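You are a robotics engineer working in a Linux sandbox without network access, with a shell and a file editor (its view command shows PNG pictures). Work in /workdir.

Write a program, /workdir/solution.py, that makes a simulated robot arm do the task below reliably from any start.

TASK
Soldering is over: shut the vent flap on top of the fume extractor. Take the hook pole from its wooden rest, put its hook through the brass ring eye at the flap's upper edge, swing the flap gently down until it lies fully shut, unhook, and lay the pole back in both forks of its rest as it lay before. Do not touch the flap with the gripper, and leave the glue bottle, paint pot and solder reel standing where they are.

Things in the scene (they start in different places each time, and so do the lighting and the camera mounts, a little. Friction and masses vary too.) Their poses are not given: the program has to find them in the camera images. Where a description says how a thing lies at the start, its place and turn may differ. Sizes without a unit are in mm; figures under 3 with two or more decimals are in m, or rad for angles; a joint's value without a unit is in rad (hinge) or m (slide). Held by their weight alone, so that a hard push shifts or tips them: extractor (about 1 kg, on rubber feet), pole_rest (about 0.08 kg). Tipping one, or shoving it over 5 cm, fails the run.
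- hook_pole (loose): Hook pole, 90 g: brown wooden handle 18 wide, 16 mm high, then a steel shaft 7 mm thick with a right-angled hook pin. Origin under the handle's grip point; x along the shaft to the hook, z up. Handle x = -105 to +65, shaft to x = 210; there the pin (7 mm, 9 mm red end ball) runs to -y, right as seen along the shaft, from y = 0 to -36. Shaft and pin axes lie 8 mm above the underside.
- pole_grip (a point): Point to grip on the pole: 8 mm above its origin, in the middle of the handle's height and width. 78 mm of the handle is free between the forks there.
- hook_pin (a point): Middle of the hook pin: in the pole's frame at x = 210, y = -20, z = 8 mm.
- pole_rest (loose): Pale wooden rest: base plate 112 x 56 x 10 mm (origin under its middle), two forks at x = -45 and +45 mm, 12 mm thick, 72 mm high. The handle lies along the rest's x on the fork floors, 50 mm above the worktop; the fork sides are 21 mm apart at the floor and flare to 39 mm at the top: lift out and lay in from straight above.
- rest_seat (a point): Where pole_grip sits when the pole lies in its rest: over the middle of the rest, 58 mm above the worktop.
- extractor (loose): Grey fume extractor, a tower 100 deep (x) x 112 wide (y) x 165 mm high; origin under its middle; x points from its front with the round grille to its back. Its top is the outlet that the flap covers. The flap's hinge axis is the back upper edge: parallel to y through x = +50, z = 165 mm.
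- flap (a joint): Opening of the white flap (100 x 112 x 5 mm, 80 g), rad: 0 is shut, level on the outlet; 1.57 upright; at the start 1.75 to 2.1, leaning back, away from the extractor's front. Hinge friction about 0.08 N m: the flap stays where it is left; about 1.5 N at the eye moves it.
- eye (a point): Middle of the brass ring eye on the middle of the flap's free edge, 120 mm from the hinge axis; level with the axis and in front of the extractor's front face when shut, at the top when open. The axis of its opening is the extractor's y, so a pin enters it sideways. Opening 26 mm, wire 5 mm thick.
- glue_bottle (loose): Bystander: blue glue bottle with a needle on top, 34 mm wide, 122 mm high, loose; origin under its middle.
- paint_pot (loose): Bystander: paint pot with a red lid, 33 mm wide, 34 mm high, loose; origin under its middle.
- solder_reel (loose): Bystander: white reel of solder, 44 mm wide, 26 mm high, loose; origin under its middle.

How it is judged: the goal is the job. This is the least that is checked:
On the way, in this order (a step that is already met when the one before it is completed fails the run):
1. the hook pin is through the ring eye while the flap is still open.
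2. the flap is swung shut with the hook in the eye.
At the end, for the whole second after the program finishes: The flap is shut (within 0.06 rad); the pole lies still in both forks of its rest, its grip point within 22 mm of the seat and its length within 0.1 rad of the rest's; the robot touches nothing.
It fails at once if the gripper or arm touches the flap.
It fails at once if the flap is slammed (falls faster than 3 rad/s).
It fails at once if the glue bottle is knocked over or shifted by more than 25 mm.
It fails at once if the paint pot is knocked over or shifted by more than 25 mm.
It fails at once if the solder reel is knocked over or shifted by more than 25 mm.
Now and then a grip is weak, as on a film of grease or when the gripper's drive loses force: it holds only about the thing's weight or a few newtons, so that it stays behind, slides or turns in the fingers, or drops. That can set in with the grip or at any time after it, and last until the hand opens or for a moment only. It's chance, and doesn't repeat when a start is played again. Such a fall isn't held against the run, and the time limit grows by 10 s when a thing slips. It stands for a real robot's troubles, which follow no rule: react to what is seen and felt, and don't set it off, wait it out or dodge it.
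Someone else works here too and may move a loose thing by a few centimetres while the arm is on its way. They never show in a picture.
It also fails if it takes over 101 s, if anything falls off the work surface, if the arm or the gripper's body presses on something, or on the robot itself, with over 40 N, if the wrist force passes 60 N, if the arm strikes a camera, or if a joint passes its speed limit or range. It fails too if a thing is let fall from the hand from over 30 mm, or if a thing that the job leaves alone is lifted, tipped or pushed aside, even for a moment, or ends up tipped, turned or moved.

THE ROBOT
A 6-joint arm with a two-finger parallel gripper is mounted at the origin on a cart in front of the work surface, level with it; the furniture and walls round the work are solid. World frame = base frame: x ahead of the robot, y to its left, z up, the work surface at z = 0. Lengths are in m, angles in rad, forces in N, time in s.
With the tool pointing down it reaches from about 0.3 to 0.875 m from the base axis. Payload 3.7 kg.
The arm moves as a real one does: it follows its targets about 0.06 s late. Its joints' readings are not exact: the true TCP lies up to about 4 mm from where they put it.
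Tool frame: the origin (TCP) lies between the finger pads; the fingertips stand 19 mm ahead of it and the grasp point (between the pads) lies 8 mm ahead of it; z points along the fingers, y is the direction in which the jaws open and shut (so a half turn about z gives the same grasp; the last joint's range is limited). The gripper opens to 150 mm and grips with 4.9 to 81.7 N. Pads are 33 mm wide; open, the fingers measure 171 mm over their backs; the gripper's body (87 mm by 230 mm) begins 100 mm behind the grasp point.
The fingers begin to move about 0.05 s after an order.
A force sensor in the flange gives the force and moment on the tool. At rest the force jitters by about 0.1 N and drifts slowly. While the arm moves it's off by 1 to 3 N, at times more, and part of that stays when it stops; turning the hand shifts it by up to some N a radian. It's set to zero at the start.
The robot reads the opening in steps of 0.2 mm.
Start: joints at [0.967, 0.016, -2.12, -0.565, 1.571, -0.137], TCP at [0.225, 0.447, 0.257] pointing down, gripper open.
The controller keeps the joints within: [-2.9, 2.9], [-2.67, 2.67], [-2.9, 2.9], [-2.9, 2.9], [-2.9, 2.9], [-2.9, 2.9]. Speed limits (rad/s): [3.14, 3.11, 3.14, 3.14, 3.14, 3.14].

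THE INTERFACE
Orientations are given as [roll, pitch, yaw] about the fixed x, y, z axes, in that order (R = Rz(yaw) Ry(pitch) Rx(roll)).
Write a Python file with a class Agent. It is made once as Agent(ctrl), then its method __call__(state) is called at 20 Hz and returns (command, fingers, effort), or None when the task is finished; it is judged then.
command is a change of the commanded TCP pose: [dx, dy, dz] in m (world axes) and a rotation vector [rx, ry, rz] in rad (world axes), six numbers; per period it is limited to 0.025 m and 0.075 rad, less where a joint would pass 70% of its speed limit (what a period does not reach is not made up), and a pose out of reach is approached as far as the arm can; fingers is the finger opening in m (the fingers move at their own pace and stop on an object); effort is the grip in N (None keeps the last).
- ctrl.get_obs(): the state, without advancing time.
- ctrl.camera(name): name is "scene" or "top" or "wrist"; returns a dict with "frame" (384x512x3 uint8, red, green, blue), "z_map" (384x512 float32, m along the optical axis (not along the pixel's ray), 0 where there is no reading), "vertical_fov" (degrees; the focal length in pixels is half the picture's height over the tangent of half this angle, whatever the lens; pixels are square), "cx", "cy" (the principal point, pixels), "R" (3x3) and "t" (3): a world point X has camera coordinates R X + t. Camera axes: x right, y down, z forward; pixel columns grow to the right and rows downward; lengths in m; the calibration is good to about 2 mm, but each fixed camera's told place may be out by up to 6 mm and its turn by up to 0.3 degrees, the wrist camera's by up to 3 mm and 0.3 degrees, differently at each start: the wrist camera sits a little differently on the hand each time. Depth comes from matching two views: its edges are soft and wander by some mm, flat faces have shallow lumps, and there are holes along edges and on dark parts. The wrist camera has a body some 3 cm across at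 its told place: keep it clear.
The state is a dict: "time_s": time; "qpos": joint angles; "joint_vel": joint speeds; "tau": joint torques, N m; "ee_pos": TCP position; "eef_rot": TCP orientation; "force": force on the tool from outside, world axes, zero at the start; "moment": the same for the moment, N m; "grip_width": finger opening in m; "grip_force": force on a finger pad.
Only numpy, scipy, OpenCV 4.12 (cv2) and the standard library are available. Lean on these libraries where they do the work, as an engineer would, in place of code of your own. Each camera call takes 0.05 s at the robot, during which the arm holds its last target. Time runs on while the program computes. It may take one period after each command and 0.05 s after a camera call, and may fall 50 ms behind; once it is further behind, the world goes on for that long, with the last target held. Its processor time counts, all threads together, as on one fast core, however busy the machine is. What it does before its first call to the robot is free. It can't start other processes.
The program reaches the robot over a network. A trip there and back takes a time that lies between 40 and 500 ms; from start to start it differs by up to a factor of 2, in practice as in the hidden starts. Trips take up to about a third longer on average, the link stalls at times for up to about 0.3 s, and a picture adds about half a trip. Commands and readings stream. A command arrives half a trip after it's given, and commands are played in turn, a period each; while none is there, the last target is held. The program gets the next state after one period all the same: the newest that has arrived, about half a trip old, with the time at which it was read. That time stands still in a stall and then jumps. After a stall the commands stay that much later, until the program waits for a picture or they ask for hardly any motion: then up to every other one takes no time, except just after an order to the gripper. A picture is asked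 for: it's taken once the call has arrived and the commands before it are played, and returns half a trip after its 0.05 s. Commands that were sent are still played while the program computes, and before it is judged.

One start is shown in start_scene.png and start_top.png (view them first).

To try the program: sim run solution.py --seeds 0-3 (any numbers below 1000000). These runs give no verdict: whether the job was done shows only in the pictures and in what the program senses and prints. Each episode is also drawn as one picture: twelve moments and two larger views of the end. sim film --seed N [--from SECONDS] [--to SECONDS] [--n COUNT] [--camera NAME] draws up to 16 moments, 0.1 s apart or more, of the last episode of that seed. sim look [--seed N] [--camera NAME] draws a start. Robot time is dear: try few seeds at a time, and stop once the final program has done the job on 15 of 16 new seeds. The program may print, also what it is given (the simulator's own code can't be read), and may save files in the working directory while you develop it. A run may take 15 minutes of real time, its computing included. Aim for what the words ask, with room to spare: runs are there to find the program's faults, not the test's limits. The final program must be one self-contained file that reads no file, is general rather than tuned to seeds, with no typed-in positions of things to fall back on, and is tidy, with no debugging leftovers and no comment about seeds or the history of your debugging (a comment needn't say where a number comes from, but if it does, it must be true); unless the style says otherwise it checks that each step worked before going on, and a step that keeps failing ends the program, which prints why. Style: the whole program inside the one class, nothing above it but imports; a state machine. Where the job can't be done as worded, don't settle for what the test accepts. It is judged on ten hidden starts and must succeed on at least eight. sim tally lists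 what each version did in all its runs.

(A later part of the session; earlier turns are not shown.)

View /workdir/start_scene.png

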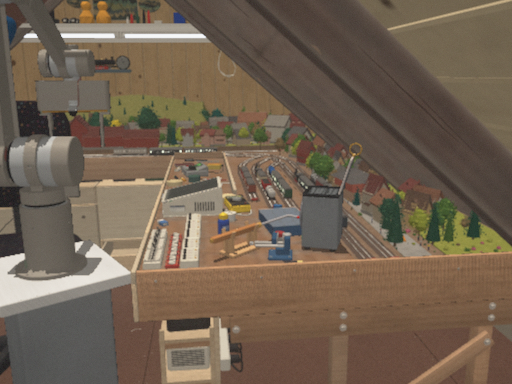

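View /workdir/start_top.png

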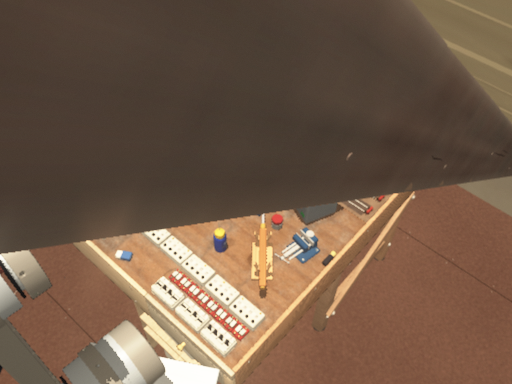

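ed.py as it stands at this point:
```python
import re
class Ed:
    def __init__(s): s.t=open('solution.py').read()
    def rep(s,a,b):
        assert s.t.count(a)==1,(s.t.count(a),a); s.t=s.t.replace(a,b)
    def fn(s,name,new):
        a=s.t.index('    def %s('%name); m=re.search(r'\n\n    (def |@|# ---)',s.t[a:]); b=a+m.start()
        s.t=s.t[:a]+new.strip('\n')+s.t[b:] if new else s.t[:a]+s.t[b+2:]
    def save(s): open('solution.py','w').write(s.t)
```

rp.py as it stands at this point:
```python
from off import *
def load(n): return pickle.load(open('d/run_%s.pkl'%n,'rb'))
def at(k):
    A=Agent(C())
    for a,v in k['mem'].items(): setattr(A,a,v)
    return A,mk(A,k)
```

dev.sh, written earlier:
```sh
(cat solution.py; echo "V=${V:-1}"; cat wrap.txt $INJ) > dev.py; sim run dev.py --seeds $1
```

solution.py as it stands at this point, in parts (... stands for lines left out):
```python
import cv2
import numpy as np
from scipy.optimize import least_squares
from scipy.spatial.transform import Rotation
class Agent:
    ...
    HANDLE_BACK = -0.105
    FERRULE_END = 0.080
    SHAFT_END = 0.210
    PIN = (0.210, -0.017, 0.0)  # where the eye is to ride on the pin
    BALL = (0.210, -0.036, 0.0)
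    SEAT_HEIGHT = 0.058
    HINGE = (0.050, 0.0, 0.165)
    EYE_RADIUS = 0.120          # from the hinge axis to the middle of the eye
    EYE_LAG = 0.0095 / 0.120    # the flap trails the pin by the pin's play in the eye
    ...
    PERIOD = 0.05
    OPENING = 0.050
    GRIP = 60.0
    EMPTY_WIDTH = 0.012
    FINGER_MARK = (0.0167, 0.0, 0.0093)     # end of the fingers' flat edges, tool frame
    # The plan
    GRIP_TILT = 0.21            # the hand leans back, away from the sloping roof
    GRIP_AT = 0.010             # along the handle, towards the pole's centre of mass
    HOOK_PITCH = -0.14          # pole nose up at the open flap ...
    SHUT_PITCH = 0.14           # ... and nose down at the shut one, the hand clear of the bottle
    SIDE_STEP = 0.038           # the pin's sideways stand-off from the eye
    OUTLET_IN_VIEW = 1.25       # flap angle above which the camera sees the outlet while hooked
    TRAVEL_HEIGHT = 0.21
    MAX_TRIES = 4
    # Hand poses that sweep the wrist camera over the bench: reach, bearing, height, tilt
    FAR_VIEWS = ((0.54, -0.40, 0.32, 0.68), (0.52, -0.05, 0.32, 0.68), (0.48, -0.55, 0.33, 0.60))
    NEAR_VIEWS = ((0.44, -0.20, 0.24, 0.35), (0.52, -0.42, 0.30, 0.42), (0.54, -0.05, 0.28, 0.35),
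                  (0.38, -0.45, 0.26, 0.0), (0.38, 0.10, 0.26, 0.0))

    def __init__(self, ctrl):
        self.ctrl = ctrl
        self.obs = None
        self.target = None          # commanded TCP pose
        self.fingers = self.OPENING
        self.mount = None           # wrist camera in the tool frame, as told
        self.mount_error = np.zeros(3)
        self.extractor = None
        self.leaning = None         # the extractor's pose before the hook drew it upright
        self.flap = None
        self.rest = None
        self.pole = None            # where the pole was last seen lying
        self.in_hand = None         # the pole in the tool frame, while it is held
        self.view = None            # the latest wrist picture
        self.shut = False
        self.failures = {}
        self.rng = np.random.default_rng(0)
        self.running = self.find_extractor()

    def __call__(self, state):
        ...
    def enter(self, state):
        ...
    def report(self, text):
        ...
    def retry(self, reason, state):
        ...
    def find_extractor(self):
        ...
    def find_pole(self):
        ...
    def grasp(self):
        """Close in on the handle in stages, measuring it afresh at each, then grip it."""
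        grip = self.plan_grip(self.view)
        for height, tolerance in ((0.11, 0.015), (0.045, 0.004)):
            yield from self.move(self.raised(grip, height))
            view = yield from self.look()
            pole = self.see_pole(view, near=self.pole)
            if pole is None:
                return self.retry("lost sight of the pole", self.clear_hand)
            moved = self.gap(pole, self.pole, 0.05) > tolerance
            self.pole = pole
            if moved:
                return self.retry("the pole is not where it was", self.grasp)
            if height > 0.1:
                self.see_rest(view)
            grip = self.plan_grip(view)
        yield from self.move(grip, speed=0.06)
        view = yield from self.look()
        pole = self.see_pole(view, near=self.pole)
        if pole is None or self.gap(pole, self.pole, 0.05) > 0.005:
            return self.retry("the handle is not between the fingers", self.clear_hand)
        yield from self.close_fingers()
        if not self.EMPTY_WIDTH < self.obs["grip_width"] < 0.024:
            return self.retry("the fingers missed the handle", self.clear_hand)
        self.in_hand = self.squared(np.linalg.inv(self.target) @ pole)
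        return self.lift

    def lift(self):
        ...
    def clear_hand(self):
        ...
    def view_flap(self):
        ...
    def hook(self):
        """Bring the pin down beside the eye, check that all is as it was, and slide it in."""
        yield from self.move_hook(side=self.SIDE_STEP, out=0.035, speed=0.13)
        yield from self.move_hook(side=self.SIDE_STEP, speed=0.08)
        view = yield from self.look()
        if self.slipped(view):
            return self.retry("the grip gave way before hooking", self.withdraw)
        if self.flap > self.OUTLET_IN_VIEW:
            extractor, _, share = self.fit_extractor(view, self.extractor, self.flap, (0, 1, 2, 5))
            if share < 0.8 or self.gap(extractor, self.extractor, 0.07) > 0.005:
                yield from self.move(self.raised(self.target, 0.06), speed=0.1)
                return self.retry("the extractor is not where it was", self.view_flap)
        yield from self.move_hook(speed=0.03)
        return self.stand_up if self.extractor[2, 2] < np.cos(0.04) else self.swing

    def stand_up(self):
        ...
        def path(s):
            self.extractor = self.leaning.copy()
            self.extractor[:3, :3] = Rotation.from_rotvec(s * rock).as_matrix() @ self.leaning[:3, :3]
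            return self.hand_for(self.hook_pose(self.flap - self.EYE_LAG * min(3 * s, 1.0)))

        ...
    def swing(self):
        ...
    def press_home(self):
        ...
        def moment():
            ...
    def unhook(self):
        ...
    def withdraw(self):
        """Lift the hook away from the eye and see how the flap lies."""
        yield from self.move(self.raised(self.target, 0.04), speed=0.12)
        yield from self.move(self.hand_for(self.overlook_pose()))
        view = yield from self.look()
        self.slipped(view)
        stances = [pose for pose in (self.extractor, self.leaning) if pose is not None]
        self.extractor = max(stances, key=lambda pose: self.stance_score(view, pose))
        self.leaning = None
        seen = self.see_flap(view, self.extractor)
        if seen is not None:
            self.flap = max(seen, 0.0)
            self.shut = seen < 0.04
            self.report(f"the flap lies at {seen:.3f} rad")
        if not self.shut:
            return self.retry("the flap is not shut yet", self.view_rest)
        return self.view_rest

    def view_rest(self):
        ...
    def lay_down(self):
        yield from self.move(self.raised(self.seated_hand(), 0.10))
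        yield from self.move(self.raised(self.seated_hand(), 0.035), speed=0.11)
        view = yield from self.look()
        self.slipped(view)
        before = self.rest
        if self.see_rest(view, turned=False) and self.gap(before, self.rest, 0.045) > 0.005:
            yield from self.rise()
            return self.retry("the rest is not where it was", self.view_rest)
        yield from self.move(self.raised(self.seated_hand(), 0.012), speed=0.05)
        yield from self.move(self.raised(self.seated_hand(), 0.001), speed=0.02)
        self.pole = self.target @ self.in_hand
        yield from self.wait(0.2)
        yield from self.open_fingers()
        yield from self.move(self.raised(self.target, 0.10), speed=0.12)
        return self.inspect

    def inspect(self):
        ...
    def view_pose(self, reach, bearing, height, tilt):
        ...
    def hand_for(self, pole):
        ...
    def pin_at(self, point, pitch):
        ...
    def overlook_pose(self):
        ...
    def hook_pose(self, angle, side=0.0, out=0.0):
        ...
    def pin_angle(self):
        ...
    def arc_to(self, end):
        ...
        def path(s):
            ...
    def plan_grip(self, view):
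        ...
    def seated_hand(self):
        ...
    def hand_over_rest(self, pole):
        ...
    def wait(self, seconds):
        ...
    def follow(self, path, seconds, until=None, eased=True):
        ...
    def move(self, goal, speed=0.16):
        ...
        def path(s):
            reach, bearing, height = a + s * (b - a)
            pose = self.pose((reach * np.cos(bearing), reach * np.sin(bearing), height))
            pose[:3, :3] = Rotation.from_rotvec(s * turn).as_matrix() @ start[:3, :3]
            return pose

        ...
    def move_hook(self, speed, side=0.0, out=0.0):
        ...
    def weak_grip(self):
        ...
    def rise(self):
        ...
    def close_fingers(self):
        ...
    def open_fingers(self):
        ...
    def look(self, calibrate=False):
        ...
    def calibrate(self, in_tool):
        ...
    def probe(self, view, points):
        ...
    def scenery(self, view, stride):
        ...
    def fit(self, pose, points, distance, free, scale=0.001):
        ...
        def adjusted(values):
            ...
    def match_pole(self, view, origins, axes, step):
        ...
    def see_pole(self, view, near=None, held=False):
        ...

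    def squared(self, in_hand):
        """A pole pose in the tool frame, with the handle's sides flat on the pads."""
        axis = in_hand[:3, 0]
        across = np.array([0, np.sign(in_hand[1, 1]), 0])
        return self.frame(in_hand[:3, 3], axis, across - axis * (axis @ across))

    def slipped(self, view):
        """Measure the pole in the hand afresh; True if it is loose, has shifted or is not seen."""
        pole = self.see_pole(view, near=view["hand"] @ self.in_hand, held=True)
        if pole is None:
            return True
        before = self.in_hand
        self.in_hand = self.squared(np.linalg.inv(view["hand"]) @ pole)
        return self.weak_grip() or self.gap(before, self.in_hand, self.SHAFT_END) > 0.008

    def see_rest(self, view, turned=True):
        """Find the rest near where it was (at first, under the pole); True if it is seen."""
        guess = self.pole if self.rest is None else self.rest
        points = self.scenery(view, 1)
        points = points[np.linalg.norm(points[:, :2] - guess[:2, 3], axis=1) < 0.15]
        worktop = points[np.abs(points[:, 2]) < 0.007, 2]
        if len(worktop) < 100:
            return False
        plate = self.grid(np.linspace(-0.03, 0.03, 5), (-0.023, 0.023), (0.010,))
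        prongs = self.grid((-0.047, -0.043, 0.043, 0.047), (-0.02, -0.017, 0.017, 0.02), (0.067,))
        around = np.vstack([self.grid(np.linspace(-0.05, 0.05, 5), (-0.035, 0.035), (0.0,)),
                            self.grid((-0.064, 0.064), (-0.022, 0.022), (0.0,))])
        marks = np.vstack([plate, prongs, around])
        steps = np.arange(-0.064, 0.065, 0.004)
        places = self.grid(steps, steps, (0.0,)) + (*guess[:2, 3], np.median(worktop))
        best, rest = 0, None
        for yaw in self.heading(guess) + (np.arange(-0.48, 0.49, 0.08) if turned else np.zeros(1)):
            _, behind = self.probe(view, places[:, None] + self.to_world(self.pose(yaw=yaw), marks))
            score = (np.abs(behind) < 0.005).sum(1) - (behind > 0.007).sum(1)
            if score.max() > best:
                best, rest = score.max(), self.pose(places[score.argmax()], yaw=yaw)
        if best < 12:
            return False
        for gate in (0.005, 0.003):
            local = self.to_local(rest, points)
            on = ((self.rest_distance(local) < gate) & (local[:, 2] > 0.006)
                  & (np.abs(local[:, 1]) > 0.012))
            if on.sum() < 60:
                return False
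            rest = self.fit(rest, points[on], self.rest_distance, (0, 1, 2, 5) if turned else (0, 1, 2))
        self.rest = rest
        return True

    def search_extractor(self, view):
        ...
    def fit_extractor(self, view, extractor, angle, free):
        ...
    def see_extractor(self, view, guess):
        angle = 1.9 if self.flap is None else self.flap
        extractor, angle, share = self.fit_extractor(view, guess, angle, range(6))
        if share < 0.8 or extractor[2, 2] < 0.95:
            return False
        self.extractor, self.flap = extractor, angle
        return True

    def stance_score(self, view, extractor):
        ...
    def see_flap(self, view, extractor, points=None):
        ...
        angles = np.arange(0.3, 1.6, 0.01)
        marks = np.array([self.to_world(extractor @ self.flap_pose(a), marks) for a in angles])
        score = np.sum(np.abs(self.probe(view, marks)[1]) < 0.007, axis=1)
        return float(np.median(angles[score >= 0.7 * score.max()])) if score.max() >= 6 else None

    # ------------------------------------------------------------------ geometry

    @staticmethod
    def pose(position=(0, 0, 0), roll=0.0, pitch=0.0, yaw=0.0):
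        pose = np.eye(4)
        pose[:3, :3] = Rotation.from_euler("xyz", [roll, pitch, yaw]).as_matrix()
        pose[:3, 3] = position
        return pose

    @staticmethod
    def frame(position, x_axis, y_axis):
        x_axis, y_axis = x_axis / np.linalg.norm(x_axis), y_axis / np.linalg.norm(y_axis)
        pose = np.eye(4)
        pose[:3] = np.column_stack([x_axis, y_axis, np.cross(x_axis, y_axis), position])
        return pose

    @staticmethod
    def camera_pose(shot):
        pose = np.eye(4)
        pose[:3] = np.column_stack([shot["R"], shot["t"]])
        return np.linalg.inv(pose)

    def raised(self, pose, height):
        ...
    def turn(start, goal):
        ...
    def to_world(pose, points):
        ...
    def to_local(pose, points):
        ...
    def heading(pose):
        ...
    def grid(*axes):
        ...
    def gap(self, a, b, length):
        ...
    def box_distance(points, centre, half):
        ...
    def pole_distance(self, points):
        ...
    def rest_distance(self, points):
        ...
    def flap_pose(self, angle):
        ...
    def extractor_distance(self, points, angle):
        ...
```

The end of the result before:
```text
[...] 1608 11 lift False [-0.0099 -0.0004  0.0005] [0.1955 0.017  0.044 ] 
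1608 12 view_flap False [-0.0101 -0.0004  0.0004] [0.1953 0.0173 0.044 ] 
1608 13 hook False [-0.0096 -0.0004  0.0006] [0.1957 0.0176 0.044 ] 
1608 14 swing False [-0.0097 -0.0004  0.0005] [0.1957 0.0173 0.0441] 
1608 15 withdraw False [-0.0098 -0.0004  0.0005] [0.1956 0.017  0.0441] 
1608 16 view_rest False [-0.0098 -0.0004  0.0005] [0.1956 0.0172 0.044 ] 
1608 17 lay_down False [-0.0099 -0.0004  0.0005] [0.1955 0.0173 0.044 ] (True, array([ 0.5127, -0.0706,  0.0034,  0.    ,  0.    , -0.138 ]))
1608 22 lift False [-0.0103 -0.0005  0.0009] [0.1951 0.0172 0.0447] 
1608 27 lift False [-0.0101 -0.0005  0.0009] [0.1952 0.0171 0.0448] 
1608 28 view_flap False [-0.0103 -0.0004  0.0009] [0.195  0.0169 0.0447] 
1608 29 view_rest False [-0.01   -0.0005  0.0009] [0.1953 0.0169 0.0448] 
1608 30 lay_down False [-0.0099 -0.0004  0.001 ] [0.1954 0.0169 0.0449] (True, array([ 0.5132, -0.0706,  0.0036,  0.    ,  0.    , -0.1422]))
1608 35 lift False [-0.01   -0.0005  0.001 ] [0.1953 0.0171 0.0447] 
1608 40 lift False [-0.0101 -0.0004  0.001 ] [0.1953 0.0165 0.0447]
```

```bash
cd /workdir; sh dev.sh 0; V=0 sh dev.sh 2-4
```

```text
seed 0: ran (50.97 s, 2.24 s of it while the program computed)
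  peaks (forces smoothed over 0.04 s; joint_speed as a share of its limit): {'wrist_N': 6.58, 'joint_speed': 0.48}
  printed:
       ext [ 0.663  -0.3323  0.0047 -0.1126  0.1236 -1.1646] [2.0635 0.9836] [ 0.7459 -0.4481  0.2585]
      3.6 s: > find_pole
       pole [ 0.4832 -0.1072  0.0619 -0.     -0.0016  0.0261]
      5.5 s: > grasp
       pole [ 0.486  -0.1078  0.0621  0.     -0.0022  0.022 ]
       rest True [ 0.4856 -0.1079  0.0043  0.      0.      0.0349]
       pole [ 0.4861 -0.1079  0.0621  0.     -0.0025  0.0176]
       pole [ 0.486  -0.1083  0.0621 -0.     -0.0029  0.0227]
     11.2 s: > lift
       held False [-0.0098 -0.0005  0.0006] [0.1956 0.0166 0.0442] w 0.0178 60.0 F [6.5 5.9 0.3] [-0.21 -0.04  0.07]
     13.5 s: > view_flap
       held False [-0.0098 -0.0005  0.0006] [0.1956 0.0166 0.0443] w 0.0178 60.0 F [13.6  3.   5.6] [-0.01 -0.31  0.15]
       ext [ 0.6677 -0.3317  0.0041 -0.1117  0.1201 -1.1723] [2.0634 0.9856] [ 0.7491 -0.4474  0.2584]
     16.2 s: > hook
       held False [-0.0096 -0.0005  0.0007] [0.1959 0.0166 0.0443] w 0.0178 60.0 F [15.7  2.5  4.2] [0.02 0.1  0.15]
       ext [ 0.6675 -0.3322  0.0043 -0.1116  0.1202 -1.1711] [2.0605 0.9868] [ 0.749  -0.4476  0.2588]
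     20.1 s: > stand_up
       ext [ 0.6656 -0.3291  0.004  -0.0085  0.0161 -1.1648] [2.0387 1.    ] [ 0.7106 -0.4279  0.2744]
       held False [-0.0096 -0.0005  0.0006] [0.1958 0.0163 0.0444] w 0.0178 60.0 F [15.8  2.2  4.1] [-0.1   0.11  0.14]
     22.8 s: > swing
       held False [-0.0098 -0.0005  0.0006] [0.1956 0.0165 0.0444] w 0.0178 60.0 F [16.8  2.7  4.2] [-0.12  0.24  0.16]
       ext [ 0.6668 -0.3289  0.0039  0.0105 -0.0038 -1.1661] [1.6408 0.9976] [ 0.6866 -0.3827  0.2888]
       held False [-0.0097 -0.0005  0.0006] [0.1957 0.017  0.0442] w 0.0178 60.0 F [16.9  2.2  3.3] [-0.08  0.38  0.14]
       held False [-0.0099 -0.0005  0.0005] [0.1955 0.0166 0.0441] w 0.0178 60.0 F [16.2  2.3  1.6] [-0.1   0.46  0.15]
       held False [-0.0098 -0.0005  0.0005] [0.1956 0.0166 0.0442] w 0.0178 60.0 F [16.1  2.4  0.9] [-0.09  0.5   0.17]
     32.4 s: > press_home
     35.6 s: > unhook
     38.0 s: > withdraw
       held False [-0.0099 -0.0005  0.0005] [0.1957 0.0166 0.0435] w 0.0178 60.0 F [14.4  2.2  5.1] [-0.11 -0.29  0.15]
     40.5 s: the flap lies at -0.012 rad
     40.5 s: > view_rest
       held False [-0.0099 -0.0005  0.0006] [0.1957 0.0166 0.0435] w 0.0178 60.0 F [6.9 6.2 0.8] [-0.22  0.16  0.08]
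       rest True [ 0.4869 -0.1074  0.0041  0.      0.      0.0263]
     43.6 s: > lay_down
       held False [-0.01   -0.0005  0.0005] [0.1956 0.0163 0.0434] w 0.0178 60.0 F [6.5 6.6 0.8] [-0.24 -0.05  0.07]
       rest True [ 0.4851 -0.1086  0.0044  0.      0.      0.0263]
     48.5 s: > inspect
       pole [ 0.485  -0.1079  0.0621 -0.     -0.0019  0.0263]
       rest True [ 0.4851 -0.1078  0.0043  0.      0.      0.0289]
     49.3 s: done: the flap is shut and the pole lies in its rest
     49.3 s: > 
    /workdir/d/run_76651.pkl
seed 0 drawn, picture: /workdir/pics/film_13_0.png
1 run
seed 2: ran (45.74 s, 1.95 s of it while the program computed)
  peaks (forces smoothed over 0.04 s; joint_speed as a share of its limit): {'wrist_N': 5.39, 'joint_speed': 0.51}
  printed:
     35.3 s: the flap lies at 0.024 rad
     44.1 s: done: the flap is shut and the pole lies in its rest
    /workdir/d/run_1608.pkl
seed 3: ran (43.65 s, 2.09 s of it while the program computed)
  peaks (forces smoothed over 0.04 s; joint_speed as a share of its limit): {'wrist_N': 3.74, 'joint_speed': 0.47}; upsets: ['extractor was moved 25 mm at 6.0 s']
  printed:
     14.6 s: the extractor is not where it was
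     34.2 s: the flap lies at 0.008 rad
     42.1 s: done: the flap is shut and the pole lies in its rest
    /workdir/d/run_18464.pkl
seed 4: ran (46.58 s, 1.8 s of it while the program computed)
  peaks (forces smoothed over 0.04 s; joint_speed as a share of its limit): {'wrist_N': 4.48, 'joint_speed': 0.54}
  printed:
     36.1 s: the flap lies at 0.014 rad
     44.9 s: done: the flap is shut and the pole lies in its rest
    /workdir/d/run_10439.pkl
seed 2 drawn, picture: /workdir/pics/film_16_2.png
seed 3 drawn, picture: /workdir/pics/film_16_3.png
seed 4 drawn, picture: /workdir/pics/film_16_4.png
3 run
```

View /workdir/pics/film_13_0.png

```bash
cd /workdir; V=0 sh dev.sh 5-10
```

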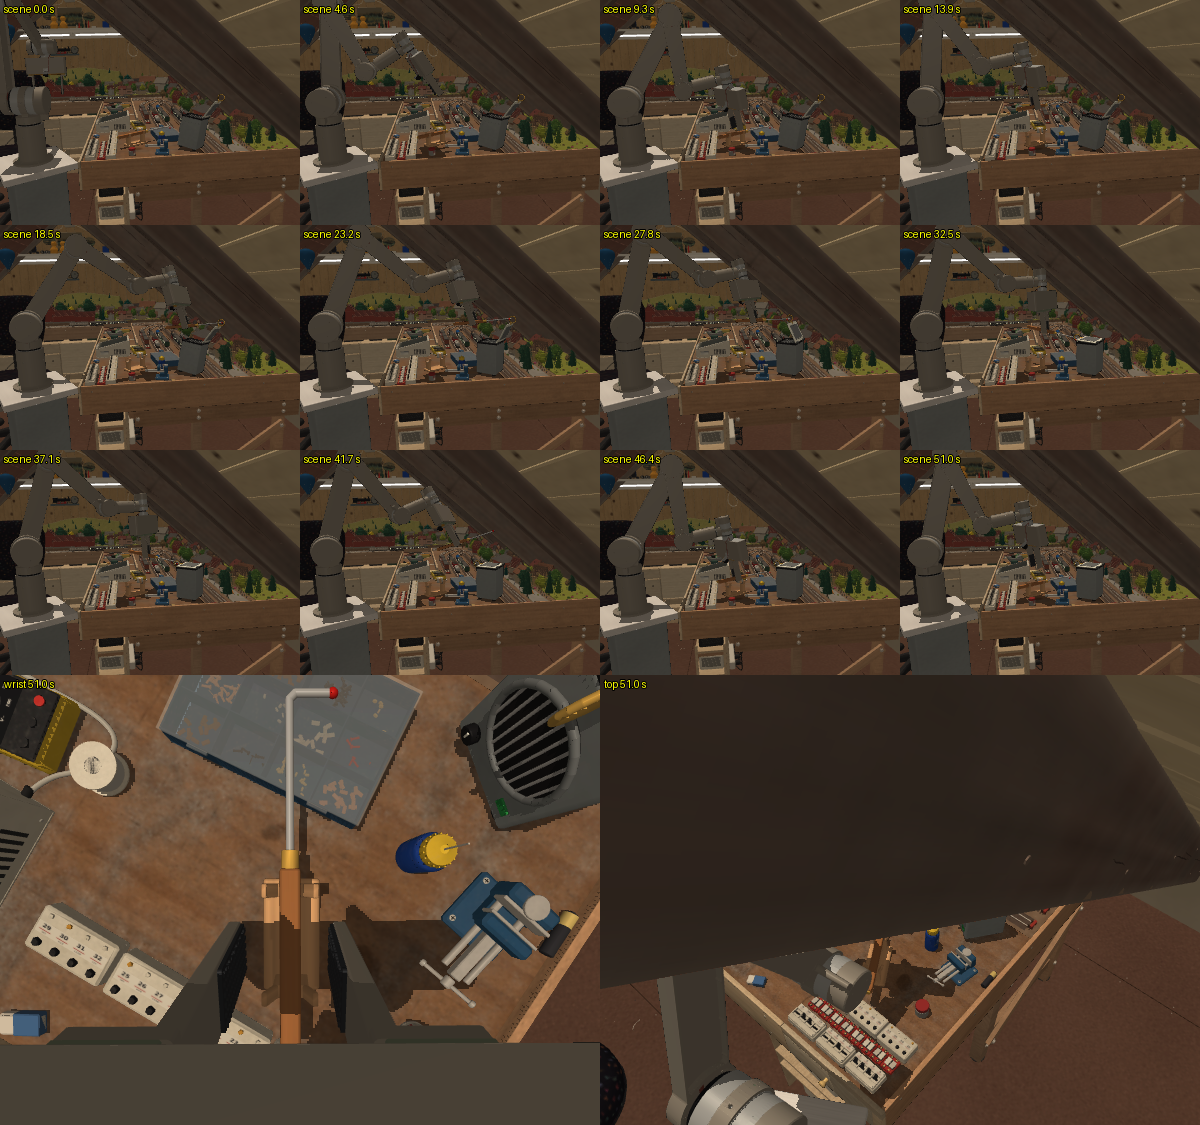

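```text
seed 5: ran (43.33 s, 1.93 s of it while the program computed)
  peaks (forces smoothed over 0.04 s; joint_speed as a share of its limit): {'wrist_N': 5.93, 'joint_speed': 0.54}
  printed:
     33.6 s: the flap lies at -0.004 rad
     41.7 s: done: the flap is shut and the pole lies in its rest
    /workdir/d/run_31299.pkl
seed 6: ran (43.63 s, 2.01 s of it while the program computed)
  peaks (forces smoothed over 0.04 s; joint_speed as a share of its limit): {'wrist_N': 4.38, 'joint_speed': 0.48}
  printed:
     33.7 s: the flap lies at 0.013 rad
     42.0 s: done: the flap is shut and the pole lies in its rest
    /workdir/d/run_11641.pkl
seed 7: ran (43.01 s, 1.96 s of it while the program computed)
  peaks (forces smoothed over 0.04 s; joint_speed as a share of its limit): {'wrist_N': 5.22, 'joint_speed': 0.44}
  printed:
     33.5 s: the flap lies at -0.001 rad
     41.4 s: done: the flap is shut and the pole lies in its rest
    /workdir/d/run_98808.pkl
seed 8: ran (45.35 s, 1.88 s of it while the program computed)
  peaks (forces smoothed over 0.04 s; joint_speed as a share of its limit): {'wrist_N': 5.38, 'joint_speed': 0.52}
  printed:
     35.4 s: the flap lies at 0.020 rad
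     43.7 s: done: the flap is shut and the pole lies in its rest
    /workdir/d/run_20794.pkl
seed 9: ran (46.7 s, 2.06 s of it while the program computed)
  peaks (forces smoothed over 0.04 s; joint_speed as a share of its limit): {'wrist_N': 5.99, 'joint_speed': 0.51}
  printed:
     36.9 s: the flap lies at -0.016 rad
     45.2 s: done: the flap is shut and the pole lies in its rest
    /workdir/d/run_4223.pkl
seed 10: ran (48.52 s, 2.01 s of it while the program computed)
  peaks (forces smoothed over 0.04 s; joint_speed as a share of its limit): {'wrist_N': 6.49, 'joint_speed': 0.52}
  printed:
     38.5 s: the flap lies at -0.007 rad
     46.9 s: done: the flap is shut and the pole lies in its rest
    /workdir/d/run_15120.pkl
seed 5 drawn, picture: /workdir/pics/film_22_5.png
seed 6 drawn, picture: /workdir/pics/film_22_6.png
seed 7 drawn, picture: /workdir/pics/film_22_7.png
seed 8 drawn, picture: /workdir/pics/film_22_8.png
seed 9 drawn, picture: /workdir/pics/film_22_9.png
seed 10 drawn, picture: /workdir/pics/film_22_10.png
6 run
```

```bash
cd /workdir; python3 - <<'E'
from ed import *
e=Ed()
e.rep("        self.shut = False\n","        self.poor_grip = False\n        self.shut = False\n")
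e.fn('slipped','''
    def slipped(self, view):
        """Measure the pole in the hand afresh; True if it is loose, has shifted or is not seen."""
        before = self.in_hand
        pole = self.see_pole(view, near=view["hand"] @ before, held=True)
        if pole is not None:
            self.in_hand = self.squared(np.linalg.inv(view["hand"]) @ pole)
        slipped = (pole is None or self.weak_grip()
                   or self.gap(before, self.in_hand, self.SHAFT_END) > 0.008)
        self.poor_grip |= slipped
        return slipped
''')
e.rep('''self.retry("the flap is not shut yet", self.view_rest)''','''self.retry("the flap is not shut yet",
                              self.view_rest if self.poor_grip else self.view_flap)''')
e.rep('''        return self.lift

''','''        self.poor_grip = False
        pin = self.to_local(self.extractor, self.to_world(pole, self.PIN)) - self.HINGE
        hooked = (abs(np.hypot(pin[0], pin[2]) - self.EYE_RADIUS) < 0.016 and abs(pin[1]) < 0.035
                  and pin[2] > -0.02)
        return self.take_up_hook if hooked else self.lift

    def take_up_hook(self):
        """Raise the handle of a pole that hangs from the eye, turning it about its pin."""
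        self.flap = max(self.pin_angle(), 0.0)
        pin = self.pose(self.PIN)
        start = self.target @ self.in_hand @ pin
        turn = self.turn(start, self.hook_pose(self.flap))
        yield from self.follow(
            lambda s: self.hand_for(self.turned(start, s * turn) @ np.linalg.inv(pin)), 2.5)
        view = yield from self.look()
        self.slipped(view)
        return self.unhook

''')
e.rep('''            self.extractor = self.leaning.copy()
            self.extractor[:3, :3] = Rotation.from_rotvec(s * rock).as_matrix() @ self.leaning[:3, :3]
''','''            self.extractor = self.turned(self.leaning, s * rock)
''')
e.rep('''            pose = self.pose((reach * np.cos(bearing), reach * np.sin(bearing), height))
            pose[:3, :3] = Rotation.from_rotvec(s * turn).as_matrix() @ start[:3, :3]
''','''            pose = self.turned(start, s * turn)
            pose[:3, 3] = reach * np.cos(bearing), reach * np.sin(bearing), height
''')
e.rep('''    @staticmethod
    def to_world''','''    @staticmethod
    def turned(pose, rotation_vector):
        pose = pose.copy()
        pose[:3, :3] = Rotation.from_rotvec(rotation_vector).as_matrix() @ pose[:3, :3]
        return pose

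    @staticmethod
    def to_world''')
e.rep("def see_rest(self, view, turned=True):","def see_rest(self, view, any_yaw=True):")
e.rep("if turned else np.zeros","if any_yaw else np.zeros");e.rep("if turned else (0","if any_yaw else (0");e.rep("turned=False","any_yaw=False")
e.rep('''        if share < 0.8 or extractor[2, 2] < 0.95:''','''        if extractor[2, 2] > np.cos(self.LEAST_LEAN):
            upright = self.pose(extractor[:3, 3], yaw=self.heading(extractor))
            extractor, angle, share = self.fit_extractor(view, upright, angle, (0, 1, 2, 5))
        if share < 0.8 or extractor[2, 2] < 0.95:''')
e.rep("np.cos(0.04)","np.cos(self.LEAST_LEAN)")
e.rep("    TRAVEL_HEIGHT =","    LEAST_LEAN = 0.035          # an extractor that seems to lean less stands upright\n    TRAVEL_HEIGHT =")
e.save()
E
python3 -c "
from rp import *
for f in glob.glob('d/run_*'):
  D,L=pickle.load(open(f,'rb'));m=np.array([(st['moment']@T[:3,:3])[1] for st,n,T in L if n in('press_home','unhook')])
  if len(m): print(f,sum(n=='press_home' for _,n,_ in L),(m.max()-m[0]).round(2),'q3',min(st['qpos'][2] for st,_,_ in L).round(2))
"
cat > inj.txt <<'E'
    def inject(s,st,r):
        key=int(abs(s.L[0][0]['tau'][1])*1e6%1e5)
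        name,dt,kind={31299:('view_flap',.7,'drop'),11641:('swing',3.,'drop'),98808:('view_rest',1.,'drop'),20794:('swing',3.4,'weak'),1608:('hook',.3,'drop'),10439:('swing',6.8,'drop'),18464:('lift',1.8,'drop')}[key]
        if not hasattr(s,'ti') and s.name==name and st['time_s']-s.t0>dt: s.ti=st['time_s'];s.on=True;print('INJECT',kind,name,s.ti)
        if getattr(s,'on',False):
            if r[1]>0 or (kind=='drop' and st['time_s']-s.ti>.35): s.on=False
            else: return (r[0],.021,r[2]) if kind=='drop' else (r[0],r[1],4.9)
        return r
E
INJ=inj.txt V=0 sh dev.sh 5-8
```

```text
d/run_18464.pkl 45 1.18 q3 -2.66
d/run_15120.pkl 59 1.14 q3 -2.66
d/run_4223.pkl 53 1.15 q3 -2.66
d/run_31299.pkl 51 1.14 q3 -2.66
d/run_76651.pkl 62 0.9 q3 -2.66
d/run_98808.pkl 48 1.08 q3 -2.66
d/run_11641.pkl 39 1.12 q3 -2.66
d/run_1608.pkl 46 1.3 q3 -2.66
d/run_20794.pkl 40 1.37 q3 -2.66
d/run_10439.pkl 50 1.03 q3 -2.66
seed 5: stopped at 101.01 s: out of time (101.01 s, 3.63 s of it while the program computed)
  peaks (forces smoothed over 0.04 s; joint_speed as a share of its limit): {'wrist_N': 4.05, 'joint_speed': 0.36}
  printed:
    INJECT drop view_flap 13.3667
     14.2 s: the pole slipped out of the fingers
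     46.5 s: the flap lies at 0.268 rad
     46.5 s: the flap is not shut yet
     47.6 s: the extractor is not where it was
     65.3 s: the flap lies at 0.200 rad
     65.3 s: the flap is not shut yet
     66.4 s: the extractor is not where it was
     84.0 s: the flap lies at 0.138 rad
     84.0 s: the flap is not shut yet
    /workdir/d/run_31299.pkl
seed 6: ran (40.82 s, 1.99 s of it while the program computed)
  peaks (forces smoothed over 0.04 s; joint_speed as a share of its limit): {'wrist_N': 4.25, 'joint_speed': 0.37}
  printed:
    INJECT drop swing 22.1333
       held True [0.0607 0.0166 0.1857] [0.2195 0.0139 0.0473] w 0.0004 0.0 F [9.7 4.2 0.8] [-0.12 -0.01 -0.37]
     23.2 s: the grip gave way in the swing
     23.3 s: the pole slipped out of the fingers
       pole None
     28.0 s: lost sight of the pole
       pole None
     31.8 s: lost sight of the pole
       pole None
     35.5 s: lost sight of the pole
       pole None
     39.3 s: giving up: lost sight of the pole (4 times)
    /workdir/d/run_11641.pkl
seed 7: ran (53.49 s, 2.44 s of it while the program computed)
  peaks (forces smoothed over 0.04 s; joint_speed as a share of its limit): {'wrist_N': 5.22, 'joint_speed': 0.65}
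  printed:
     33.6 s: the flap lies at -0.003 rad
    INJECT drop view_rest 34.6417
     35.4 s: the pole slipped out of the fingers
     51.9 s: done: the flap is shut and the pole lies in its rest
    /workdir/d/run_98808.pkl
seed 8: ran (74.42 s, 3.39 s of it while the program computed)
  peaks (forces smoothed over 0.04 s; joint_speed as a share of its limit): {'wrist_N': 5.38, 'joint_speed': 0.7}
  printed:
    INJECT weak swing 23.1417
       held True [-0.0122 -0.0007  0.0033] [0.1931 0.0174 0.0469] w 0.0180 4.9 F [-8.8 -7.7  0.2] [ 0.   -0.19  0.  ]
     24.4 s: the grip gave way in the swing
       held True [-0.0125 -0.0007  0.0032] [0.1928 0.0175 0.047 ] w 0.0180 4.9 F [-10.9  -7.9  -0.7] [ 0.02 -0.77 -0.01]
     28.1 s: the flap lies at 1.075 rad
     28.1 s: the flap is not shut yet
       held True [-0.0121 -0.0007  0.0033] [0.1932 0.0175 0.0471] w 0.0180 4.9 F [-4.3 -7.6  0.9] [-0.02 -0.07  0.07]
       held True [-0.0124 -0.0007  0.0033] [0.1929 0.0177 0.047 ] w 0.0180 4.9 F [-5.5 -7.4  1.2] [-0.02 -0.26  0.04]
     64.3 s: the flap lies at -0.001 rad
     72.8 s: done: the flap is shut and the pole lies in its rest
    /workdir/d/run_20794.pkl
seed 5 drawn, picture: /workdir/pics/film_26_5.png
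seed 6 drawn, picture: /workdir/pics/film_26_6.png
seed 7 drawn, picture: /workdir/pics/film_26_7.png
seed 8 drawn, picture: /workdir/pics/film_26_8.png
4 run
```

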